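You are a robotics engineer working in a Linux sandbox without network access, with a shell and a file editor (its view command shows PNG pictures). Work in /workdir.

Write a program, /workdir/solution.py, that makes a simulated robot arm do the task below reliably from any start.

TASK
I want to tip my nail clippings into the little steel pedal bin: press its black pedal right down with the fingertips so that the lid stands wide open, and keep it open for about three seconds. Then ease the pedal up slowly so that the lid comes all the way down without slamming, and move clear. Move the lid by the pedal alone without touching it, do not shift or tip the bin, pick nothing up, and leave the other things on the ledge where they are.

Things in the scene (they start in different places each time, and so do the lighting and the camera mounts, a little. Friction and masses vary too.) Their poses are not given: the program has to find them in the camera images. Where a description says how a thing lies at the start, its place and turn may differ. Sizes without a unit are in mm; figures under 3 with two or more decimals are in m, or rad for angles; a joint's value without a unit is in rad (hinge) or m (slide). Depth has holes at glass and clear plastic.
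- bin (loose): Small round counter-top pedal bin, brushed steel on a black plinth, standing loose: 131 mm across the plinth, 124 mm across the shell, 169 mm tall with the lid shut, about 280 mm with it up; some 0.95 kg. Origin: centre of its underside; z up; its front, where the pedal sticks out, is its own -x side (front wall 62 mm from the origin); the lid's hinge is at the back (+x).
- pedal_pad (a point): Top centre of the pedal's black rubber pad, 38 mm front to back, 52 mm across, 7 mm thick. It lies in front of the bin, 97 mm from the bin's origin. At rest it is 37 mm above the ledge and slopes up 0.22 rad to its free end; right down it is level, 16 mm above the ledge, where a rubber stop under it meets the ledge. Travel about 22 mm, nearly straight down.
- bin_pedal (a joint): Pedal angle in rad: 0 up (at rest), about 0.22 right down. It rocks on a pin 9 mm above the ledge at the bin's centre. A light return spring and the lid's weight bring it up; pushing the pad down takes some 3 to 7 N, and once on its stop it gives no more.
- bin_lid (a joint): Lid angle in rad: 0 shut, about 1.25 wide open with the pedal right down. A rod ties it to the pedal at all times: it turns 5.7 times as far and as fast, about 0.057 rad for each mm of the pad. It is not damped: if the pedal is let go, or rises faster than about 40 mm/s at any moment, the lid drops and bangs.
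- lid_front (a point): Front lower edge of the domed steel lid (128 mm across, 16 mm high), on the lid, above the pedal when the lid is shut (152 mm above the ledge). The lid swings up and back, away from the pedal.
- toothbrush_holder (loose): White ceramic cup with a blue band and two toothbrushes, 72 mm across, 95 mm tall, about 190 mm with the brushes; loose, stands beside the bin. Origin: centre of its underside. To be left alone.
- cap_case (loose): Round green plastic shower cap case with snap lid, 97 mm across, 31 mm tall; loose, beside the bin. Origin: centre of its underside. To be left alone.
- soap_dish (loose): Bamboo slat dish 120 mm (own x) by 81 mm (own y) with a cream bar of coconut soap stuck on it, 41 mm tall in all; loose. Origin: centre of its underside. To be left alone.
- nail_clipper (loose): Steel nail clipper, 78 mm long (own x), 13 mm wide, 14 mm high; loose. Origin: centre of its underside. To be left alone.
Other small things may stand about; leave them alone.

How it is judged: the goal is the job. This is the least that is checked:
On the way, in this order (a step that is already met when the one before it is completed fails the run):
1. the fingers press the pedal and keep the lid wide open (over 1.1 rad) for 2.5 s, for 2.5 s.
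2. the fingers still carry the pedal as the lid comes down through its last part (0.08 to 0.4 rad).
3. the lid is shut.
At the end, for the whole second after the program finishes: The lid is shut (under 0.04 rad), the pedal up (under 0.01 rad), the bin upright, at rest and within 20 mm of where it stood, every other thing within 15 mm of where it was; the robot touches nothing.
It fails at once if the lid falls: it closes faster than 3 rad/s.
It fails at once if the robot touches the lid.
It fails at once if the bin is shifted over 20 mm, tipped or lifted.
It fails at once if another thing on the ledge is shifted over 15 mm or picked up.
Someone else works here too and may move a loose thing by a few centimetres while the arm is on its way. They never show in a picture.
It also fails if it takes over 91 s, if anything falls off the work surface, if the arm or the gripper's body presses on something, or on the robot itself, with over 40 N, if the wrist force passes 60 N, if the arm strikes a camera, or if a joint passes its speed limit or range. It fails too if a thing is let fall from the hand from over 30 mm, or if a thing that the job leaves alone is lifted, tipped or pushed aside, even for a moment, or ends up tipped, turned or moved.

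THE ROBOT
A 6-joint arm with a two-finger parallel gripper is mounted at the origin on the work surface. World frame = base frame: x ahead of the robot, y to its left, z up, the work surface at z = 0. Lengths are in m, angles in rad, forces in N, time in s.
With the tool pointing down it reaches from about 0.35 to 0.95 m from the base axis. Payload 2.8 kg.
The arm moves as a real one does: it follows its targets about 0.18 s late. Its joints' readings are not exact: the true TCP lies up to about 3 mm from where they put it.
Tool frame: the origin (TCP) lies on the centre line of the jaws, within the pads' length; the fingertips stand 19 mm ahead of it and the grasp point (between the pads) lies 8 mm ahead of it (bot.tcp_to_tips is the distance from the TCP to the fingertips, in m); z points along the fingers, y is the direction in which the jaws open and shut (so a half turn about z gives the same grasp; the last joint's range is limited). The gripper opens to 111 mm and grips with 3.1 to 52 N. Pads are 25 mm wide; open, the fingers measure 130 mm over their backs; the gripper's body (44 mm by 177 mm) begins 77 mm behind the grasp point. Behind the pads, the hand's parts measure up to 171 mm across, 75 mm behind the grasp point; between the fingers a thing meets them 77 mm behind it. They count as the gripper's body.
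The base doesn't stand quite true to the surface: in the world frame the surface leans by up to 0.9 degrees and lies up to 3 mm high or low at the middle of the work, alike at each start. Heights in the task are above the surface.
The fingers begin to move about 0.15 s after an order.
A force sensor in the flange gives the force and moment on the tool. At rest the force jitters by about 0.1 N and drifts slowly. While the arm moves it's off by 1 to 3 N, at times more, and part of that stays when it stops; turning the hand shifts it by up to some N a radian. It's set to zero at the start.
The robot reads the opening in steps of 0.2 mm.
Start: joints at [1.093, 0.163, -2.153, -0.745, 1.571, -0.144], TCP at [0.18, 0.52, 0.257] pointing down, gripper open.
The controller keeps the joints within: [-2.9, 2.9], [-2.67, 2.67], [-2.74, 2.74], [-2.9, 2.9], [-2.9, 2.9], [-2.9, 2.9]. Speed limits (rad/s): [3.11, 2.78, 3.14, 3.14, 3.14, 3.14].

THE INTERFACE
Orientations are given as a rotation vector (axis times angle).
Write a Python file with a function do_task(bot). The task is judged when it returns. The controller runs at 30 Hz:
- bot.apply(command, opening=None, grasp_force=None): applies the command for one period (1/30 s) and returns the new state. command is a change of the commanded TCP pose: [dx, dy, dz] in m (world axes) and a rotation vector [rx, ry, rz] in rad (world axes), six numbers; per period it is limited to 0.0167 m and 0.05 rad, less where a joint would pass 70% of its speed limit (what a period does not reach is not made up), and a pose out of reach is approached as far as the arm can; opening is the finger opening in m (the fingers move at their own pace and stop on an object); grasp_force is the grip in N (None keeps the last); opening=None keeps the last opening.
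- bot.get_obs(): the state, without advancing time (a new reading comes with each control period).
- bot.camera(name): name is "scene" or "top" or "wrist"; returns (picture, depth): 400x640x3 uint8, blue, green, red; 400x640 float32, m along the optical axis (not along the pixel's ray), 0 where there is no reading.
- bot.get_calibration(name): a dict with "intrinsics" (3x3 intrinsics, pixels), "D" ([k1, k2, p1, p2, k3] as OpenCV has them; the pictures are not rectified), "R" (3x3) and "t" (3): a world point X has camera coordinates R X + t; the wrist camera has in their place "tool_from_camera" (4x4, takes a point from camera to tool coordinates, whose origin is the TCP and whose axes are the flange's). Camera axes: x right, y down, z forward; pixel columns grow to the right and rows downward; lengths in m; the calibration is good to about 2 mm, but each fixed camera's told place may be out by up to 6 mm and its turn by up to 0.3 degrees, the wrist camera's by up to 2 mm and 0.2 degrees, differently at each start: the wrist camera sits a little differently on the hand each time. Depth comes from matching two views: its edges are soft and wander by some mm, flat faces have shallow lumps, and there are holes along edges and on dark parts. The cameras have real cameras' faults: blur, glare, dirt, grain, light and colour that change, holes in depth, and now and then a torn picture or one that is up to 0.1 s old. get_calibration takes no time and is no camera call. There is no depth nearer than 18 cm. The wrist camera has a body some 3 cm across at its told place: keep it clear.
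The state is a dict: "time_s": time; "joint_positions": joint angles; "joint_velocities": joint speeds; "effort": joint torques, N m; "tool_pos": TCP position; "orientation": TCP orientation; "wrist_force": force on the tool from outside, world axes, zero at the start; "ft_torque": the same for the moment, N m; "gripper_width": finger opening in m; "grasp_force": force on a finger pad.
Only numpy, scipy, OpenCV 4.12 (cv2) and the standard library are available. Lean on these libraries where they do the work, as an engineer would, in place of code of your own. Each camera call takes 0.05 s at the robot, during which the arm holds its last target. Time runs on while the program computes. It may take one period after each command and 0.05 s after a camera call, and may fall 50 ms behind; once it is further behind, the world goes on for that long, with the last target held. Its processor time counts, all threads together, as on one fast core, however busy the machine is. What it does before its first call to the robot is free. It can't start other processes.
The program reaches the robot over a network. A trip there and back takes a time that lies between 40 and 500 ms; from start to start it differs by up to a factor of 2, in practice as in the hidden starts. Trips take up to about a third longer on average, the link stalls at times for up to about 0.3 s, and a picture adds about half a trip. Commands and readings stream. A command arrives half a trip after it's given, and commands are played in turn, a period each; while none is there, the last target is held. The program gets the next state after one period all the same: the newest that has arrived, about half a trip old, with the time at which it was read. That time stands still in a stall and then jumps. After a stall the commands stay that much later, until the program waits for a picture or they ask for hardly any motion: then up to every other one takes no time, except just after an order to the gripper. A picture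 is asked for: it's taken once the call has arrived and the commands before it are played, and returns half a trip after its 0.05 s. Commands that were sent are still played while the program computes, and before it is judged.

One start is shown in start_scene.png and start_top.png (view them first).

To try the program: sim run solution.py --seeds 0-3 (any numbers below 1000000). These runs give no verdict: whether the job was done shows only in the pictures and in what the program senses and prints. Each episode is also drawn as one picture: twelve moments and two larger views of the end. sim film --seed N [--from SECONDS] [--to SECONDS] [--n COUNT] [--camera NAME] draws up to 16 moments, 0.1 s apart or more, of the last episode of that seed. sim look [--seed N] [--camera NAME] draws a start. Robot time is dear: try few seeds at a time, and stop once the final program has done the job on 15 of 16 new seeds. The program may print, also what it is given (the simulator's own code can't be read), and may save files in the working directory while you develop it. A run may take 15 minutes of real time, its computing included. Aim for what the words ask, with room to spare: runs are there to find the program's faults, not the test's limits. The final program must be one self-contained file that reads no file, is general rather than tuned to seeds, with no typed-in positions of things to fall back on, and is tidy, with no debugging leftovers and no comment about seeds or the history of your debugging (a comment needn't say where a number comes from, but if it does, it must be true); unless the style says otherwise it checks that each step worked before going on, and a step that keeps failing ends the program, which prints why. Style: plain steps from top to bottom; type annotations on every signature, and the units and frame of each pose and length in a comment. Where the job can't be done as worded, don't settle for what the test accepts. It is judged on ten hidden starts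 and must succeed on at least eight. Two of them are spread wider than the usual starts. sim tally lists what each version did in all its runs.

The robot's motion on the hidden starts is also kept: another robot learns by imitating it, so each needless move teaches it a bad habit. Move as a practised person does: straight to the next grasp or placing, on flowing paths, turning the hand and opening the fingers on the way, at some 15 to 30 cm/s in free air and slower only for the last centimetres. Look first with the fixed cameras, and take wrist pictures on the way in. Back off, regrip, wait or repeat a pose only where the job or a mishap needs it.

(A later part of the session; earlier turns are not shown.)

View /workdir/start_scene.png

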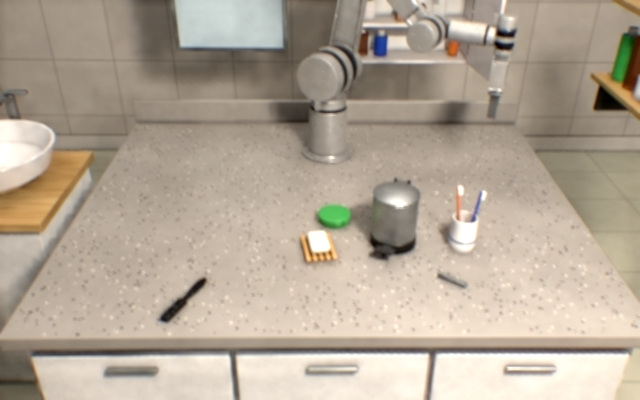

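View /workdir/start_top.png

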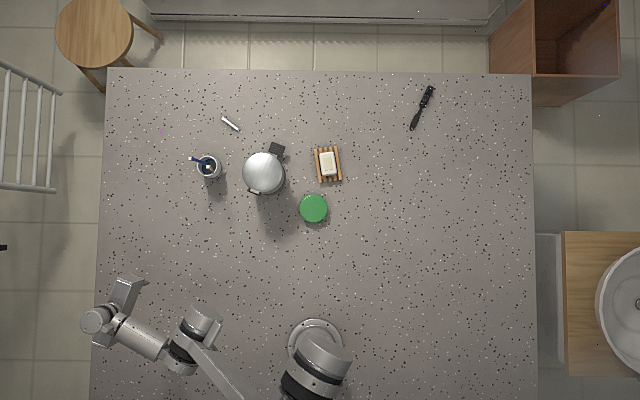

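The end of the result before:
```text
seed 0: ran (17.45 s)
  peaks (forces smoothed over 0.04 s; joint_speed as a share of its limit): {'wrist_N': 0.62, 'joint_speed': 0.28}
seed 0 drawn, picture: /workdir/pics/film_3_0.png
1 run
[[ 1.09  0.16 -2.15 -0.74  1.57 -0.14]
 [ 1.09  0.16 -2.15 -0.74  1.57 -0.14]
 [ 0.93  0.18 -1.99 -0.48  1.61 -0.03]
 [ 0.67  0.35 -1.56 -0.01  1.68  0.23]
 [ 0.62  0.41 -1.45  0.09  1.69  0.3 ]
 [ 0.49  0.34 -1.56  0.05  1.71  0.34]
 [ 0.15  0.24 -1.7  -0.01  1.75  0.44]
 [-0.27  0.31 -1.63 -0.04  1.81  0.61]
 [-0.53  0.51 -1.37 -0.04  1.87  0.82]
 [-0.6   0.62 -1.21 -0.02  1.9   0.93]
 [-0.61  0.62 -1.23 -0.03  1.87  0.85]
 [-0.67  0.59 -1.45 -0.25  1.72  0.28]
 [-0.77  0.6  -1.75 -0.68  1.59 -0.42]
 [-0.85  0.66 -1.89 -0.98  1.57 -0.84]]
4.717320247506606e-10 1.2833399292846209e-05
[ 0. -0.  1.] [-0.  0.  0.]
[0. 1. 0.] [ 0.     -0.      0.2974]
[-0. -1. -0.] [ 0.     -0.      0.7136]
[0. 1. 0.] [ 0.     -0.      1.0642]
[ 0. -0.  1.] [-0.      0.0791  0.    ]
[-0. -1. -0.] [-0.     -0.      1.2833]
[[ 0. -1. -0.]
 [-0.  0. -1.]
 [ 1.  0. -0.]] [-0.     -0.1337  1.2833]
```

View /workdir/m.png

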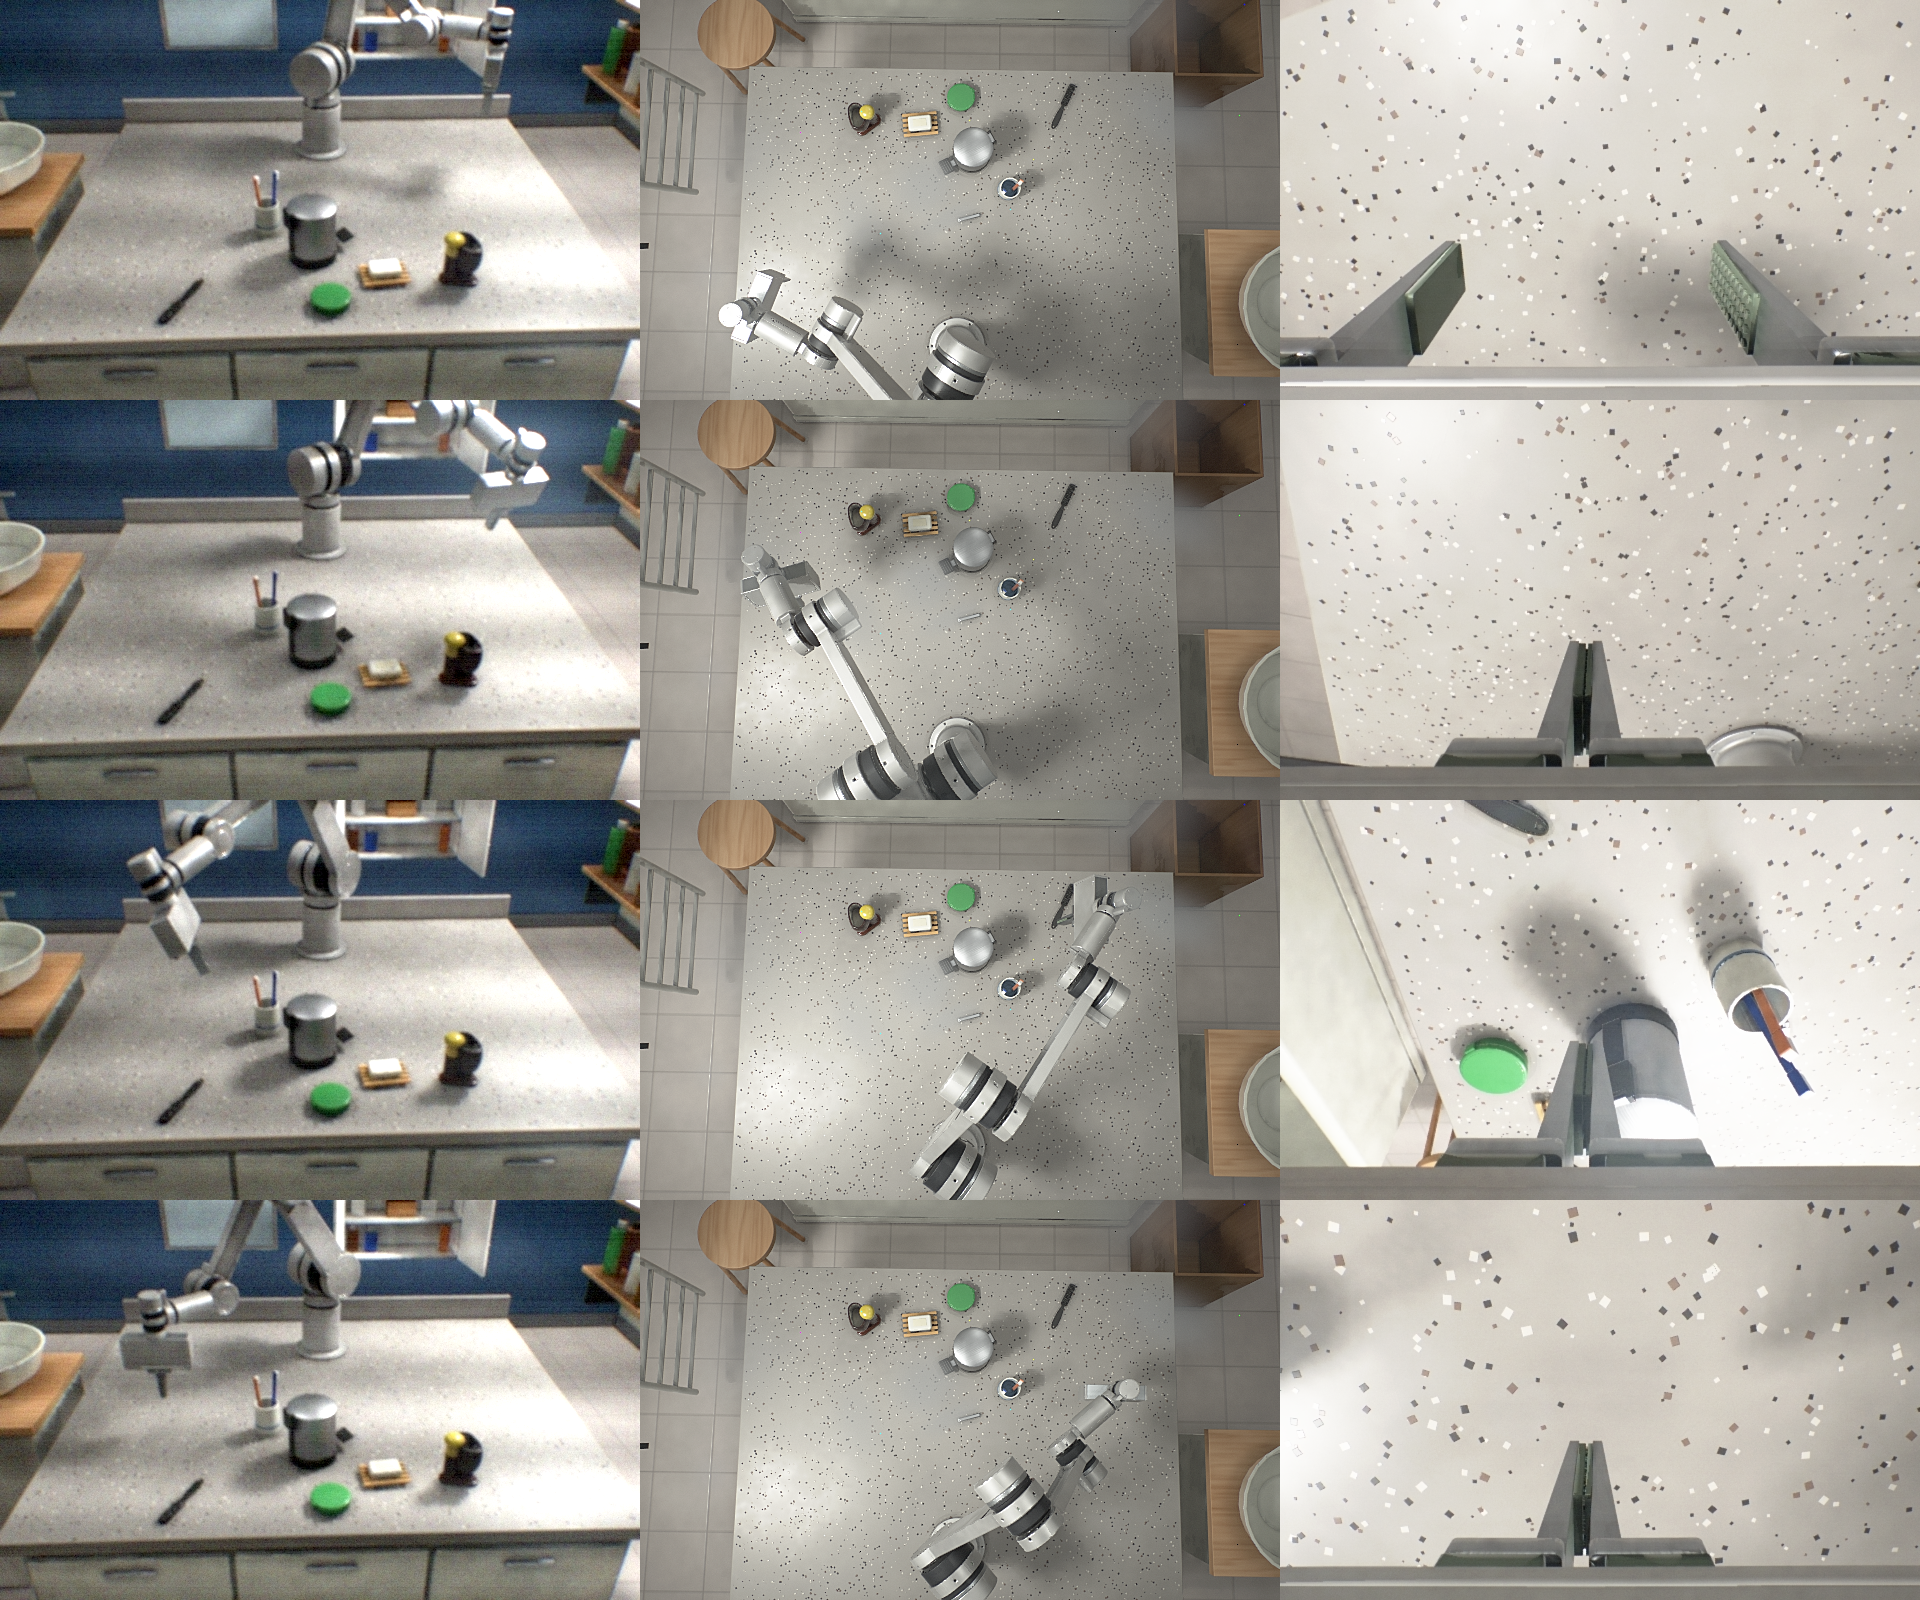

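```bash
cd /workdir; cat > links.py <<'E'
import pickle,numpy as np,cv2
from scipy.spatial.transform import Rotation as Ro
exec(open('v.py').read().split('rows=')[0])
cal,L,S=pickle.load(open('d/kin.pkl','rb'))
W=[(0,0,1),(0,1,0),(0,-1,0),(0,1,0),(0,0,1),(0,-1,0)];C=[(0,0,0),(0,0,.2974),(0,0,.7136),(0,0,1.0642),(0,.0791,0),(0,0,1.2833)]
def Ts(q):
    T=np.eye(4);o=[]
    for w,c,a in zip(W,C,q):
        r=Ro.from_rotvec(np.array(w)*a).as_matrix();A=np.eye(4);A[:3,:3]=r;A[:3,3]=np.array(c)-r@c;T=T@A;o.append(T)
    return o
rows=[]
for li in (2,3,4,5):
    ims=[np.full((600,600,3),255,np.uint8) for _ in range(3)]
    for im in ims:
        for g in range(0,600,50): im[g]=200;im[:,g]=200
        im[300]=100;im[:,300]=100
    org=np.array([0,0,1.0642]) if li<4 else np.array([0,.0791,1.2833])
    for k,(pics,o) in enumerate(S):
        T=Ts(o['joint_positions'])[li]
        for n in('top','scene'):
            X=cloud(pics[n][1],cal[n])[pics[n][1]>0];X=X[X[:,2]>.1]
            Y=(X-T[:3,3])@T[:3,:3]-org;Y=Y[(np.abs(Y)<.299).all(1)]
            for im,(a,b) in zip(ims,((0,2),(1,2),(0,1))):
                im[(300-Y[:,b]*1000).astype(int),(300+Y[:,a]*1000).astype(int)]=[(0,0,255),(0,150,0),(255,0,0),(0,0,0)][k]
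    rows.append(np.hstack([cv2.erode(i,np.ones((2,2))) for i in ims]))
cv2.imwrite('m.png',np.vstack(rows))
E
python3 links.py
```

View /workdir/m.png

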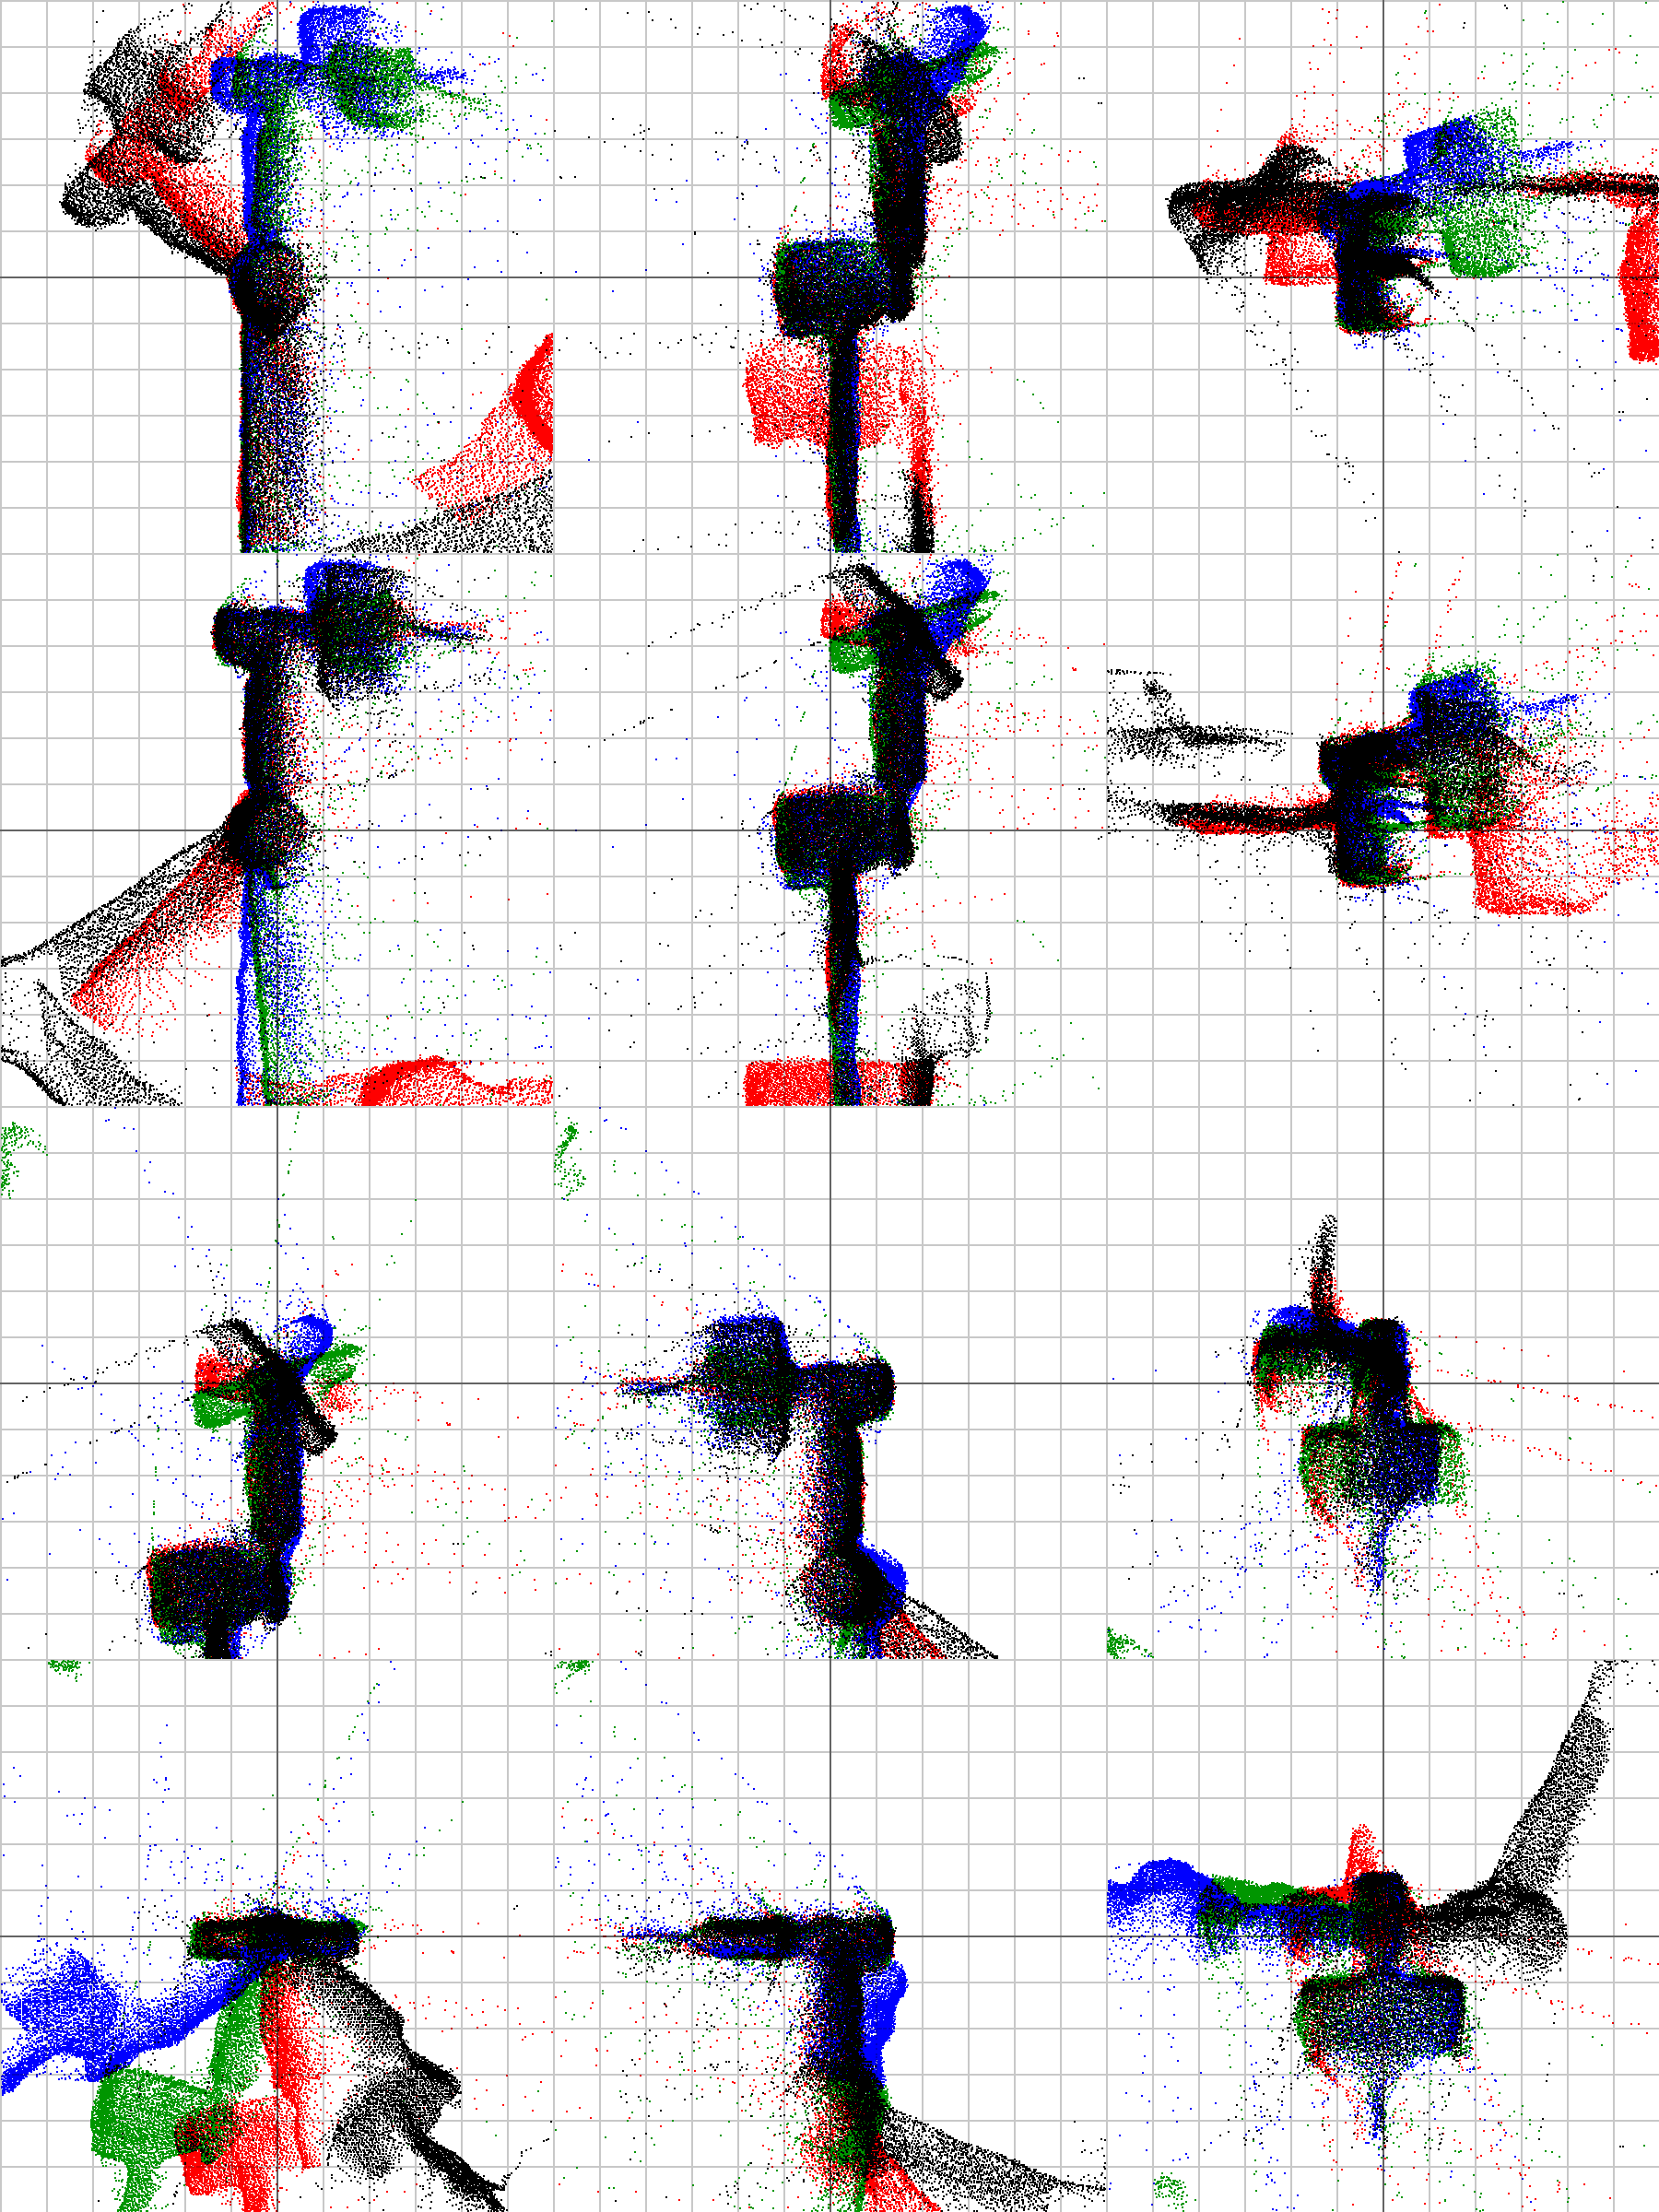

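```bash
cd /workdir; cat > solution.py <<'E'
"""Open a pedal bin by its pedal, hold it open, and let the lid down gently.

Units are m, rad, N and s. Frames:
  world: the robot's base frame, x ahead, y left, z up.
  bin:   origin at the centre of its underside, x out along the pedal, z up.
  tool:  origin at the TCP, z along the fingers, y along the jaws' travel.
A hand attitude is (lean_x, lean_y, yaw) in rad: the hand points down, is turned by yaw about
world z, and its top is then leaned towards the world direction (lean_x, lean_y) by that
vector's length. A hand pose is six numbers: the TCP (m, world) and the attitude.
"""
from dataclasses import dataclass
from typing import Any

import cv2
import numpy as np
from scipy.optimize import least_squares
from scipy.spatial.transform import Rotation

Array = np.ndarray
PERIOD = 1 / 30  # s
UP = np.array([0.0, 0.0, 1.0])  # world

# The bin (m and rad, bin frame).
SHELL_RADIUS, PLINTH_RADIUS, LID_RADIUS, BIN_HEIGHT = 0.062, 0.066, 0.064, 0.169
HINGE_X, HINGE_Z, LID_OPEN = -0.066, 0.157, 1.25
PIN_Z, PAD_X, PAD_Z, PEDAL_REST = 0.009, 0.097, 0.016, 0.22  # pad's top centre when right down

# The arm's links (m).
SHOULDER_Z, UPPER_ARM, FOREARM, WRIST_LINK = 0.2974, 0.4162, 0.3506, 0.2191
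WRIST_OFFSET, WRIST_TO_TCP = 0.0791, 0.2128
# The shut fingertips (m, tool frame): half sizes in x and y, and their place along z.
TIP_HALF, TIP_Z = np.array([0.0125, 0.007]), 0.019
# Spheres round the hand: x, y, z, radius (m, tool frame).
FINGER_SPHERES = np.array([[0, 0, z, 0.015] for z in (0.01, -0.02, -0.05)])
HAND_SPHERES = np.array(
    [[0, y, z, 0.028] for y in (-0.07, -0.035, 0, 0.035, 0.07) for z in (-0.087, -0.118, -0.15)]
    + [[0, 0, z, 0.036] for z in (-0.18, -0.215, -0.25)]
    + [[0.073, 0.006, -0.144, 0.025]])

LOOK_BACK = 0.075  # m, along the fingers from the pad to where the wrist picture is taken
HOLD_TIME = 3.0  # s
STOP_FORCE = 10.0  # N, more than the pedal's spring and the lid's weight can push back
TRIES = 3


class StepFailed(Exception):
    """A step did not work; the message says why."""


@dataclass
class Bin:
    origin: Array  # m, world
    yaw: float  # rad, world direction in which the pedal sticks out

    def axes(self) -> Array:
        """Rotation matrix from the bin frame to the world."""
        return Rotation.from_euler("z", self.yaw).as_matrix()

    def to_world(self, points: Array) -> Array:
        """Points (m) from the bin frame to the world."""
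        return points @ self.axes().T + self.origin


def pad_points(along: Array | float, across: Array | float, slope: Array | float) -> Array:
    """Points (m, bin frame) on the pad's top, given from its centre, at a pedal slope (rad)."""
    x, z = PAD_X + along, PAD_Z - PIN_Z
    cos, sin = np.cos(slope), np.sin(slope)
    return np.stack(np.broadcast_arrays(x * cos - z * sin, across, PIN_Z + x * sin + z * cos), -1)


# ---------------------------------------------------------------- seeing

class View:
    """One depth picture, as world points and their heights above the ledge."""

    def __init__(self, bot: Any, name: str) -> None:
        calibration = bot.get_calibration(name)
        depth = bot.camera(name)[1]
        self.matrix, self.distortion = calibration["intrinsics"], calibration["D"]
        if name == "wrist":
            state = bot.get_obs()
            tool = Rotation.from_rotvec(state["orientation"]).as_matrix()
            mount = calibration["tool_from_camera"]
            self.axes = tool @ mount[:3, :3]  # camera to world
            self.eye = state["tool_pos"] + tool @ mount[:3, 3]  # m, world
        else:
            self.axes = calibration["R"].T
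            self.eye = -self.axes @ calibration["t"]
        rays = cv2.initInverseRectificationMap(
            self.matrix, self.distortion, None, np.eye(3), depth.shape[::-1], cv2.CV_32FC2)[0]
        depth = np.where(depth > 0, depth, np.nan)
        self.points = np.dstack([rays * depth[..., None], depth]) @ self.axes.T + self.eye
        self.plane = self.fit_ledge()
        self.height = self.points[..., 2] - self.ledge_z(self.points)  # m, NaN in holes

    def fit_ledge(self) -> Array:
        """The ledge as z = a x + b y + c (m, world)."""
        x, y, z = self.points[::4, ::4].reshape(-1, 3).T
        near = (x > 0.2) & (x < 0.9) & (np.abs(y) < 0.5) & (np.abs(z) < 0.03)
        if near.sum() < 300:
            raise StepFailed("the ledge does not show in the picture")
        terms, z = np.c_[x, y, np.ones_like(x)][near], z[near]
        plane = np.array([0.0, 0.0, np.median(z)])
        for tolerance in (0.015, 0.008, 0.005, 0.004):  # m
            flat = np.abs(terms @ plane - z) < tolerance
            plane = np.linalg.lstsq(terms[flat], z[flat], rcond=None)[0]
        return plane

    def ledge_z(self, points: Array) -> Array:
        """World z (m) of the ledge under world points."""
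        return points[..., :2] @ self.plane[:2] + self.plane[2]

    def layer(self, low: float, high: float) -> Array:
        """x, y (m, world) and height of the points between two heights (m) above the ledge."""
        chosen = (self.height > low) & (self.height < high)
        return np.c_[self.points[chosen][:, :2], self.height[chosen]]

    def seen_at(self, points: Array) -> Array:
        """The world points (m) seen on the sight lines through given ones; NaN if none."""
        local = (points.reshape(-1, 3) - self.eye) @ self.axes
        pixels = cv2.projectPoints(local, np.zeros(3), np.zeros(3), self.matrix, self.distortion)[0]
        column, row = np.rint(pixels[:, 0]).astype(int).T
        rows, columns = self.height.shape
        inside = (row >= 0) & (row < rows) & (column >= 0) & (column < columns)
        seen = np.full(local.shape, np.nan)
        seen[inside] = self.points[row[inside], column[inside]]
        return seen.reshape(points.shape)

    def solidity(self, points: Array, band: float) -> Array:
        """+1 where a surface is seen at a world point, falling to -1 where the sight line goes
        on for band (m) beyond it; 0 where the point is hidden or depth has a hole."""
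        beyond = (np.linalg.norm(self.seen_at(points) - self.eye, axis=-1)
                  - np.linalg.norm(points - self.eye, axis=-1))
        return np.where(beyond > -band, 1 - 2 * np.clip(np.abs(beyond) / band, 0, 1)
                        * np.where(beyond > 0, 1, 0.5), 0.0)


CELL = 0.005  # m, side of a map cell
MAP_CORNER, MAP_SHAPE = np.array([0.28, -0.6]), (140, 240)  # m, world; cells in x and y


def height_map(points: Array) -> Array:
    """Greatest height (m) in each map cell of points given as x, y (m, world) and height."""
    cells = np.floor((points[:, :2] - MAP_CORNER) / CELL).astype(int)
    inside = np.all((cells >= 0) & (cells < MAP_SHAPE), axis=1)
    heights = np.zeros(MAP_SHAPE, np.float32)
    np.maximum.at(heights, tuple(cells[inside].T), points[inside, 2])
    return heights


def cell_centres(cells: Array) -> Array:
    """World x, y (m) of map cells."""
    return MAP_CORNER + (np.asarray(cells) + 0.5) * CELL


def best_match(occupied: Array, inner: float, outer: float) -> tuple[Array, float]:
    """Centre (m, world) of the best-filled ring between two radii (m), and the share filled."""
    offsets = np.arange(-15, 16) * CELL
    radius = np.hypot(offsets[:, None], offsets)
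    ring = ((radius >= inner) & (radius <= outer)).astype(np.float32)
    filled = cv2.filter2D(occupied.astype(np.float32), -1, ring / ring.sum())
    return cell_centres(np.unravel_index(filled.argmax(), MAP_SHAPE)), float(filled.max())


def bin_origin_from_lid(view: View) -> Array:
    """The bin's origin (m, world), from the disc of its shut lid in a fixed camera."""
    occupied = height_map(view.layer(0.148, 0.185)) > 0
    centre, share = best_match(occupied, 0.0, LID_RADIUS)
    if share < 0.35:
        raise StepFailed("the bin's lid does not show")
    return np.r_[centre, view.ledge_z(centre)]


def bin_origin_from_wall(view: View, expected: Array) -> Array:
    """The bin's origin (m, world), from the arc of its shell near an expected origin."""
    wall = view.layer(0.055, 0.14)
    wall = wall[np.linalg.norm(wall[:, :2] - expected[:2], axis=1) < 0.14]
    if len(wall) < 300:
        raise StepFailed("the bin's wall does not show in the wrist picture")
    wall = wall[::len(wall) // 1500 + 1, :2]
    offsets = np.arange(-0.072, 0.073, 0.006)
    centres = expected[:2] + np.stack(np.meshgrid(offsets, offsets), -1).reshape(-1, 2)
    misses = np.linalg.norm(wall[::5] - centres[:, None], axis=-1) - SHELL_RADIUS
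    start = centres[np.minimum(np.abs(misses), 0.008).sum(axis=1).argmin()]
    fit = least_squares(lambda centre: np.linalg.norm(wall - centre, axis=1) - SHELL_RADIUS,
                        start, loss="cauchy", f_scale=0.002)
    if np.mean(np.abs(fit.fun) < 0.004) < 0.4:
        raise StepFailed("what the wrist camera sees is not the bin's round wall")
    return np.r_[fit.x, view.ledge_z(fit.x)]


PEDAL_YAWS = np.radians(np.arange(-180, 180, 2))  # rad, world


def pedal_scores(view: View, origin: Array) -> Array:
    """For each of PEDAL_YAWS, how well a view shows the pad there with air on both sides."""
    along = np.linspace(-0.012, 0.016, 5)[:, None]  # m
    pad = pad_points(along, np.linspace(-0.023, 0.023, 12), PEDAL_REST).reshape(-1, 3)
    air = pad_points(along, np.outer([-1, 1], np.linspace(0.03, 0.046, 5)).ravel(), PEDAL_REST)
    turns = Rotation.from_euler("z", PEDAL_YAWS[:, None]).as_matrix().transpose(0, 2, 1)
    sight = origin - view.eye
    band = 0.025 * np.linalg.norm(sight) / abs(sight[2])  # m along a sight line, 25 mm in height
    on_pad, in_air = (view.solidity(points @ turns + origin, band).mean(axis=1)
                      for points in (pad, air.reshape(-1, 3)))
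    return on_pad - 0.5 * (in_air + 1)


def other_things(view: View, bin_: Bin) -> Array:
    """Upright cylinders round the other things: rows of x, y (m, world), radius, top z (m)."""
    points = view.layer(0.02, 0.215)
    pad = bin_.to_world(pad_points(0.0, 0.0, PEDAL_REST))
    points = points[(np.linalg.norm(points[:, :2] - bin_.origin[:2], axis=1) > 0.095)
                    & (np.linalg.norm(points[:, :2] - pad[:2], axis=1) > 0.05)]
    heights = height_map(points)
    square = np.ones((3, 3), np.uint8)
    occupied = cv2.morphologyEx((heights > 0).astype(np.uint8), cv2.MORPH_CLOSE, square)
    count, labels = cv2.connectedComponents(cv2.morphologyEx(occupied, cv2.MORPH_OPEN, square))
    things = []
    for label in range(1, count):
        cells = np.argwhere(labels == label)
        if len(cells) < 25:
            continue
        centre, radius = cv2.minEnclosingCircle(cell_centres(cells).astype(np.float32))
        top = np.percentile(heights[labels == label], 95)
        if top > 0.065:  # thin parts such as toothbrushes stick up and out unseen in depth
            top, radius = max(top, 0.195), max(radius, 0.055)
        things.append([*centre, radius, top])
    return np.array(things).reshape(-1, 4)


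def survey(bot: Any) -> tuple[Bin, Array]:
    """Find the bin and the other things with the fixed cameras."""
    top, scene = View(bot, "top"), View(bot, "scene")
    origin = bin_origin_from_lid(top)
    scores = pedal_scores(top, origin) + pedal_scores(scene, bin_origin_from_lid(scene))
    bin_ = Bin(origin, PEDAL_YAWS[scores.argmax()])
    return bin_, other_things(top, bin_)


def look_closely(bot: Any, expected: Bin) -> Bin:
    """Find the bin afresh with the wrist camera; it may have been moved meanwhile."""
    view = View(bot, "wrist")
    origin = bin_origin_from_wall(view, expected.origin)
    scores = np.where(np.cos(PEDAL_YAWS - expected.yaw) > 0.5, pedal_scores(view, origin), -np.inf)
    return Bin(origin, PEDAL_YAWS[scores.argmax()])


def lid_angle(views: list[View], bin_: Bin) -> float:
    """The lid angle (rad) that fits the views best."""
    angles = np.arange(0, 1.5, 0.025)
    grid = np.linspace(-0.05, 0.05, 11)
    x, y = np.meshgrid(grid, grid)
    x, y = x[np.hypot(x, y) < 0.052], y[np.hypot(x, y) < 0.052]  # m from the lid's centre
    reach, dome = x - HINGE_X, BIN_HEIGHT - HINGE_Z - 0.01 * (x * x + y * y) / LID_RADIUS ** 2
    cos, sin = np.cos(angles)[:, None], np.sin(angles)[:, None]
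    lids = bin_.to_world(np.stack(np.broadcast_arrays(
        HINGE_X + reach * cos - dome * sin, y, HINGE_Z + reach * sin + dome * cos), -1))
    return float(angles[sum(view.solidity(lids, 0.03).mean(axis=1) for view in views).argmax()])


# ---------------------------------------------------------------- planning

def rotation_of(attitudes: Array) -> Rotation:
    """Tool orientations in the world for hand attitudes."""
    lean_x, lean_y, yaw = np.moveaxis(attitudes, -1, 0)
    zero = np.zeros_like(yaw)
    return (Rotation.from_rotvec(np.stack([-lean_y, lean_x, zero], -1))
            * Rotation.from_euler("xyz", np.stack([zero + np.pi, zero, yaw], -1)))


def arm_model(poses: Array) -> tuple[Array, Array, Array]:
    """Sphere centres (m, world) and radii (m) round fingers, hand and wrist for hand poses,
    and whether the arm takes each pose well inside its joints' ranges."""
    tool = rotation_of(poses[:, 3:]).as_matrix()
    fingers = tool[:, :, 2]
    wrist = poses[:, :3] - WRIST_TO_TCP * fingers
    pan = (np.arctan2(wrist[:, 1], wrist[:, 0])
           - np.arcsin(np.minimum(WRIST_OFFSET / np.hypot(wrist[:, 0], wrist[:, 1]), 1)))
    ahead = np.c_[np.cos(pan), np.sin(pan), np.zeros_like(pan)]
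    left = np.cross(UP, ahead)
    link = np.cross(fingers, left)
    link /= np.linalg.norm(link, axis=1, keepdims=True)
    joint4 = wrist - WRIST_LINK * link - WRIST_OFFSET * left
    out, rise = np.sum(joint4 * ahead, axis=1), joint4[:, 2] - SHOULDER_Z
    bend = np.arccos(np.clip((out ** 2 + rise ** 2 - UPPER_ARM ** 2 - FOREARM ** 2)
                             / (2 * UPPER_ARM * FOREARM), -1, 1))
    pitch = (np.arctan2(out, rise) + bend
             - np.arctan2(FOREARM * np.sin(bend), UPPER_ARM + FOREARM * np.cos(bend)))
    forearm = np.sin(pitch)[:, None] * ahead + np.cos(pitch)[:, None] * UP
    roll = np.arctan2(-np.sum(tool[:, :, 1] * link, axis=1), np.sum(tool[:, :, 0] * link, axis=1))
    easy = ((bend > 0.5) & (bend < 2.55) & (out > 0.17) & (np.sum(forearm * link, axis=1) > -0.3)
            & (np.abs(roll) < 2.7) & (np.abs(poses[:, 5] - pan) < np.pi))

    hand = np.r_[FINGER_SPHERES, HAND_SPHERES]
    parts = ([(wrist - back * link, 0.036) for back in (0.04, 0.08, 0.12, 0.16)]
             + [(joint4 + side * left, 0.057) for side in (-0.04, 0.0, 0.04, 0.07)]
             + [(joint4 + 0.015 * left - back * forearm, 0.045) for back in (0.06, 0.12, 0.18)])
    centres = np.concatenate([poses[:, None, :3] + hand[:, :3] @ tool.transpose(0, 2, 1),
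                              np.stack([centre for centre, _ in parts], axis=1)], axis=1)
    return centres, np.r_[hand[:, 3], [radius for _, radius in parts]], easy


def cylinder_distance(points: Array, cylinder: Array) -> Array:
    """Distance (m) from world points to an upright cylinder x, y, radius, top z (m, world)."""
    side = np.hypot(points[..., 0] - cylinder[0], points[..., 1] - cylinder[1]) - cylinder[2]
    above = points[..., 2] - cylinder[3]
    return np.where((side > 0) & (above > 0), np.hypot(side, above), np.maximum(side, above))


def bin_distance(points: Array, bin_: Bin, lid_opens: bool) -> Array:
    """Distance (m) from world points to the bin and, if it opens, the space its lid sweeps."""
    body = cylinder_distance(points, np.r_[bin_.origin[:2], PLINTH_RADIUS, BIN_HEIGHT])
    if not lid_opens:
        return body
    x, y, z = np.moveaxis((points - bin_.origin) @ bin_.axes() - [HINGE_X, 0, HINGE_Z], -1, 0)
    reach, angle = np.hypot(x, z), np.arctan2(z, x)
    off_lid = angle - np.clip(angle, 0, LID_OPEN + 0.2)
    past_rim = np.hypot(reach * np.cos(off_lid) + HINGE_X, y) - LID_RADIUS - 0.003
    return np.minimum(body, np.hypot(np.maximum(past_rim, 0), reach * np.sin(off_lid)))


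def gaps(poses: Array, bin_: Bin, things: Array, pressing: bool) -> tuple[Array, Array]:
    """The robot's least gap (m) to the bin and to all else for hand poses; -1 if out of reach."""
    centres, radii, easy = arm_model(poses)
    if pressing:
        centres, radii = centres[:, len(FINGER_SPHERES):], radii[len(FINGER_SPHERES):]
    to_bin = bin_distance(centres, bin_, pressing)
    to_rest = centres[..., 2]
    for thing in things:
        to_rest = np.minimum(to_rest, cylinder_distance(centres, thing))
    return (np.where(easy, (to_bin - radii).min(axis=1), -1.0),
            np.where(easy, (to_rest - radii).min(axis=1), -1.0))


def pad_poses(bin_: Bin, attitudes: Array, slope: float) -> Array:
    """Hand poses that set the fingertips' lowest part on the pad's centre at a pedal slope."""
    tool = rotation_of(attitudes).as_matrix()
    normal = bin_.axes() @ [-np.sin(slope), 0.0, np.cos(slope)]
    rise = normal @ tool[:, :, :2]  # of the tips' two edges, off the pad
    corner = np.c_[-TIP_HALF * np.clip(rise / 0.05, -1, 1), np.full(len(tool), TIP_Z)]  # m, tool
    pad = bin_.to_world(pad_points(0.0, 0.0, slope))
    return np.c_[pad - np.einsum("nij,nj->ni", tool, corner), attitudes]


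def backed_off(poses: Array, distance: float) -> Array:
    """Hand poses drawn back along the fingers by a distance (m)."""
    fingers = rotation_of(poses[..., 3:]).as_matrix()[..., 2]
    return np.concatenate([poses[..., :3] - distance * fingers, poses[..., 3:]], axis=-1)


def choose_attitude(bin_: Bin, things: Array, current: Array) -> Array:
    """The hand attitude for pressing: roomy first, then upright and near the current one."""
    grid = np.meshgrid(np.arange(0.2, 0.81, 0.1), np.arange(-0.7, 0.71, 0.1),
                       np.radians(np.arange(-180, 180, 15)))
    outward, sideways, yaw = (values.ravel() for values in grid)
    lean = np.hypot(outward, sideways)
    yaw = (bin_.yaw + yaw + np.pi) % (2 * np.pi) - np.pi
    attitudes = np.c_[np.c_[outward, sideways] @ bin_.axes()[:2, :2].T, yaw][lean < 0.81]
    to_bin, to_rest = gaps(pad_poses(bin_, attitudes, 0.0), bin_, things, True)
    look = backed_off(pad_poses(bin_, attitudes, PEDAL_REST), LOOK_BACK)
    to_rest = np.minimum(to_rest, gaps(look, bin_, things, True)[1])
    cost = (np.maximum(0.055 - to_bin, 0) ** 2 / 0.02 + np.maximum(0.065 - to_rest, 0) ** 2 / 0.03
            + 0.03 * lean[lean < 0.81] ** 2 + 0.004 * np.linalg.norm(attitudes - current, axis=1))
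    best = cost.argmin()
    if min(to_bin[best], to_rest[best]) < 0.008:
        raise StepFailed("there is no room for the hand at the pedal")
    return attitudes[best]
E
cat > off.py <<'E'
import pickle,time,numpy as np,solution as S
class B:
    def __init__(s,D):s.D=D
    def get_calibration(s,n):return s.D['cal'][n]
    def camera(s,n):return s.D[n][0]
    def get_obs(s):return s.D['o']
np.set_printoptions(precision=3,suppress=True,linewidth=160)
for k in (0,1):
    b=B(pickle.load(open(f'd/p{k}.pkl','rb')));t=time.process_time()
    bn,th=S.survey(b);print(bn,th,time.process_time()-t)
    vs=[S.View(b,n) for n in('top','scene')]
    for v in vs:
        o=S.bin_origin_from_lid(v);s=S.pedal_scores(v,o);print(o,v.plane,S.PEDAL_YAWS[s.argmax()],s.max(),np.sort(s)[-40])
    print('lid',S.lid_angle(vs,bn))
    t=time.process_time();print(S.choose_attitude(bn,th,np.array([0,0,1.237])),time.process_time()-t)
for r in (.45,.52,.6,.68,.74):
  for yaw in range(-180,180,30):
    bn=S.Bin(np.array([r,0,0]),np.radians(yaw))
    try:
        a=S.choose_attitude(bn,np.zeros((0,4)),np.array([0,0,1.237]));g=S.gaps(S.pad_poses(bn,a[None],0),bn,[],True)
        print(r,yaw,a[:2]@bn.axes()[:2,:2],round(np.degrees(a[2]-bn.yaw)),np.ravel(g))
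    except S.StepFailed as e:print(r,yaw,e)
E
python3 --version; python3 off.py
```

```text
Python 3.13.15
Bin(origin=array([0.568, 0.042, 0.001]), yaw=np.float64(1.3264502315156905)) [[ 0.373  0.053  0.052  0.036]
 [ 0.74  -0.053  0.055  0.195]
 [ 0.752  0.34   0.062  0.195]
 [ 0.8    0.112  0.053  0.047]] 0.11826414200000002
[0.568 0.042 0.001] [ 0.002  0.019 -0.001] 1.2217304763960306 0.2872916683238613 -0.7371375904460984
[ 0.593  0.028 -0.006] [ 0.005  0.015 -0.009] 1.3962634015954636 0.5491340227443072 -0.42574905210051733
lid 0.0
[-0.146  0.655  1.326] 0.038409539999999964
Bin(origin=array([ 0.647, -0.047, -0.002]), yaw=np.float64(2.0943951023931953)) [[ 0.526 -0.171  0.055  0.195]
 [ 0.765  0.336  0.061  0.195]
 [ 0.753  0.142  0.05   0.052]
 [ 0.844 -0.006  0.054  0.041]] 0.10967433399999993
[ 0.647 -0.047 -0.002] [-0.001  0.013 -0.001] 2.059488517353309 0.30896944244469116 -0.6074027748739874
[ 0.647 -0.042 -0.002] [-0.     0.019 -0.001] 2.129301687433082 -0.030560960678038734 -0.5004686751398958
lid 0.0
[-0.213  0.57   2.094] 0.037804269
0.45 -180 there is no room for the hand at the pedal
0.45 -150 [0.3 0.7] 30 [0.036 0.046]
0.45 -120 [0.7 0.3] 195 [0.054 0.067]
0.45 -90 [ 0.7 -0. ] 165 [0.052 0.066]
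0.45 -60 [ 0.7 -0. ] 165 [0.052 0.066]
0.45 -30 [ 0.7 -0.2] 150 [0.052 0.065]
0.45 0 [0.8 0.1] 15 [0.057 0.061]
0.45 30 [ 0.7 -0.4] -15 [0.05  0.059]
0.45 60 [0.5 0.6] 30 [0.048 0.056]
0.45 90 [ 0.6 -0. ] 0 [0.053 0.083]
0.45 120 [ 0.5 -0.4] -15 [0.048 0.065]
0.45 150 [ 0.2 -0.7] -30 [0.029 0.044]
0.52 -180 there is no room for the hand at the pedal
0.52 -150 [0.5 0.6] 225 [0.038 0.068]
0.52 -120 [0.7 0.2] 210 [0.053 0.065]
0.52 -90 [ 0.7 -0. ] 165 [0.052 0.066]
0.52 -60 [ 0.7 -0. ] 165 [0.052 0.066]
0.52 -30 [ 0.7 -0.2] 150 [0.054 0.065]
0.52 0 [0.8 0.1] 15 [0.058 0.061]
0.52 30 [ 0.7 -0.4] -15 [0.05  0.059]
0.52 60 [0.5 0.5] 30 [0.045 0.066]
0.52 90 [ 0.6 -0. ] 0 [0.053 0.083]
0.52 120 [ 0.6 -0.2] -15 [0.052 0.079]
0.52 150 [ 0.5 -0.6] -30 [0.048 0.056]
0.6 -180 [0.3 0.7] 30 [0.036 0.046]
0.6 -150 [0.7 0.4] 210 [0.058 0.07 ]
0.6 -120 [ 0.7 -0. ] 165 [0.052 0.066]
0.6 -90 [ 0.7 -0. ] 165 [0.052 0.066]
0.6 -60 [ 0.7 -0. ] 165 [0.052 0.066]
0.6 -30 [ 0.7 -0.2] 150 [0.054 0.065]
0.6 0 [ 0.7 -0.3] -15 [0.048 0.067]
0.6 30 [ 0.6 -0.5] -30 [0.044 0.064]
0.6 60 [0.5 0.5] 15 [0.05  0.055]
0.6 90 [ 0.6 -0. ] 0 [0.053 0.083]
0.6 120 [ 0.6 -0.1] -15 [0.051 0.079]
0.6 150 [ 0.5 -0.5] -30 [0.045 0.066]
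0.68 -180 [0.4 0.7] 225 [0.035 0.058]
0.68 -150 [0.7 0.3] 210 [0.055 0.068]
0.68 -120 [ 0.7 -0. ] 165 [0.052 0.066]
0.68 -90 [ 0.7 -0. ] 165 [0.052 0.066]
0.68 -60 [ 0.7 -0. ] 165 [0.052 0.066]
0.68 -30 [ 0.6 -0.4] 150 [0.049 0.073]
0.68 0 [ 0.4 -0.7] 120 [0.023 0.07 ]
0.68 30 [0.2 0.7] 30 [0.016 0.044]
0.68 60 [0.5 0.4] 15 [0.044 0.065]
0.68 90 [ 0.6 -0. ] 0 [0.053 0.083]
0.68 120 [ 0.6 -0. ] 0 [0.053 0.083]
0.68 150 [ 0.5 -0.3] -15 [0.045 0.074]
0.74 -180 [0.4 0.5] 15 [0.041 0.057]
0.74 -150 [0.7 0.3] 210 [0.055 0.068]
0.74 -120 [ 0.7 -0. ] 165 [0.052 0.066]
0.74 -90 [ 0.7 -0. ] 165 [0.052 0.066]
0.74 -60 [ 0.7 -0. ] 165 [0.052 0.066]
0.74 -30 [ 0.6 -0.5] 150 [0.052 0.064]
0.74 0 there is no room for the hand at the pedal
0.74 30 [0.2 0.7] 30 [0.018 0.044]
0.74 60 [0.5 0.4] 15 [0.047 0.065]
0.74 90 [ 0.6 -0. ] 0 [0.053 0.083]
0.74 120 [ 0.6 -0. ] 0 [0.053 0.083]
0.74 150 [ 0.6 -0.3] -15 [0.054 0.071]
```

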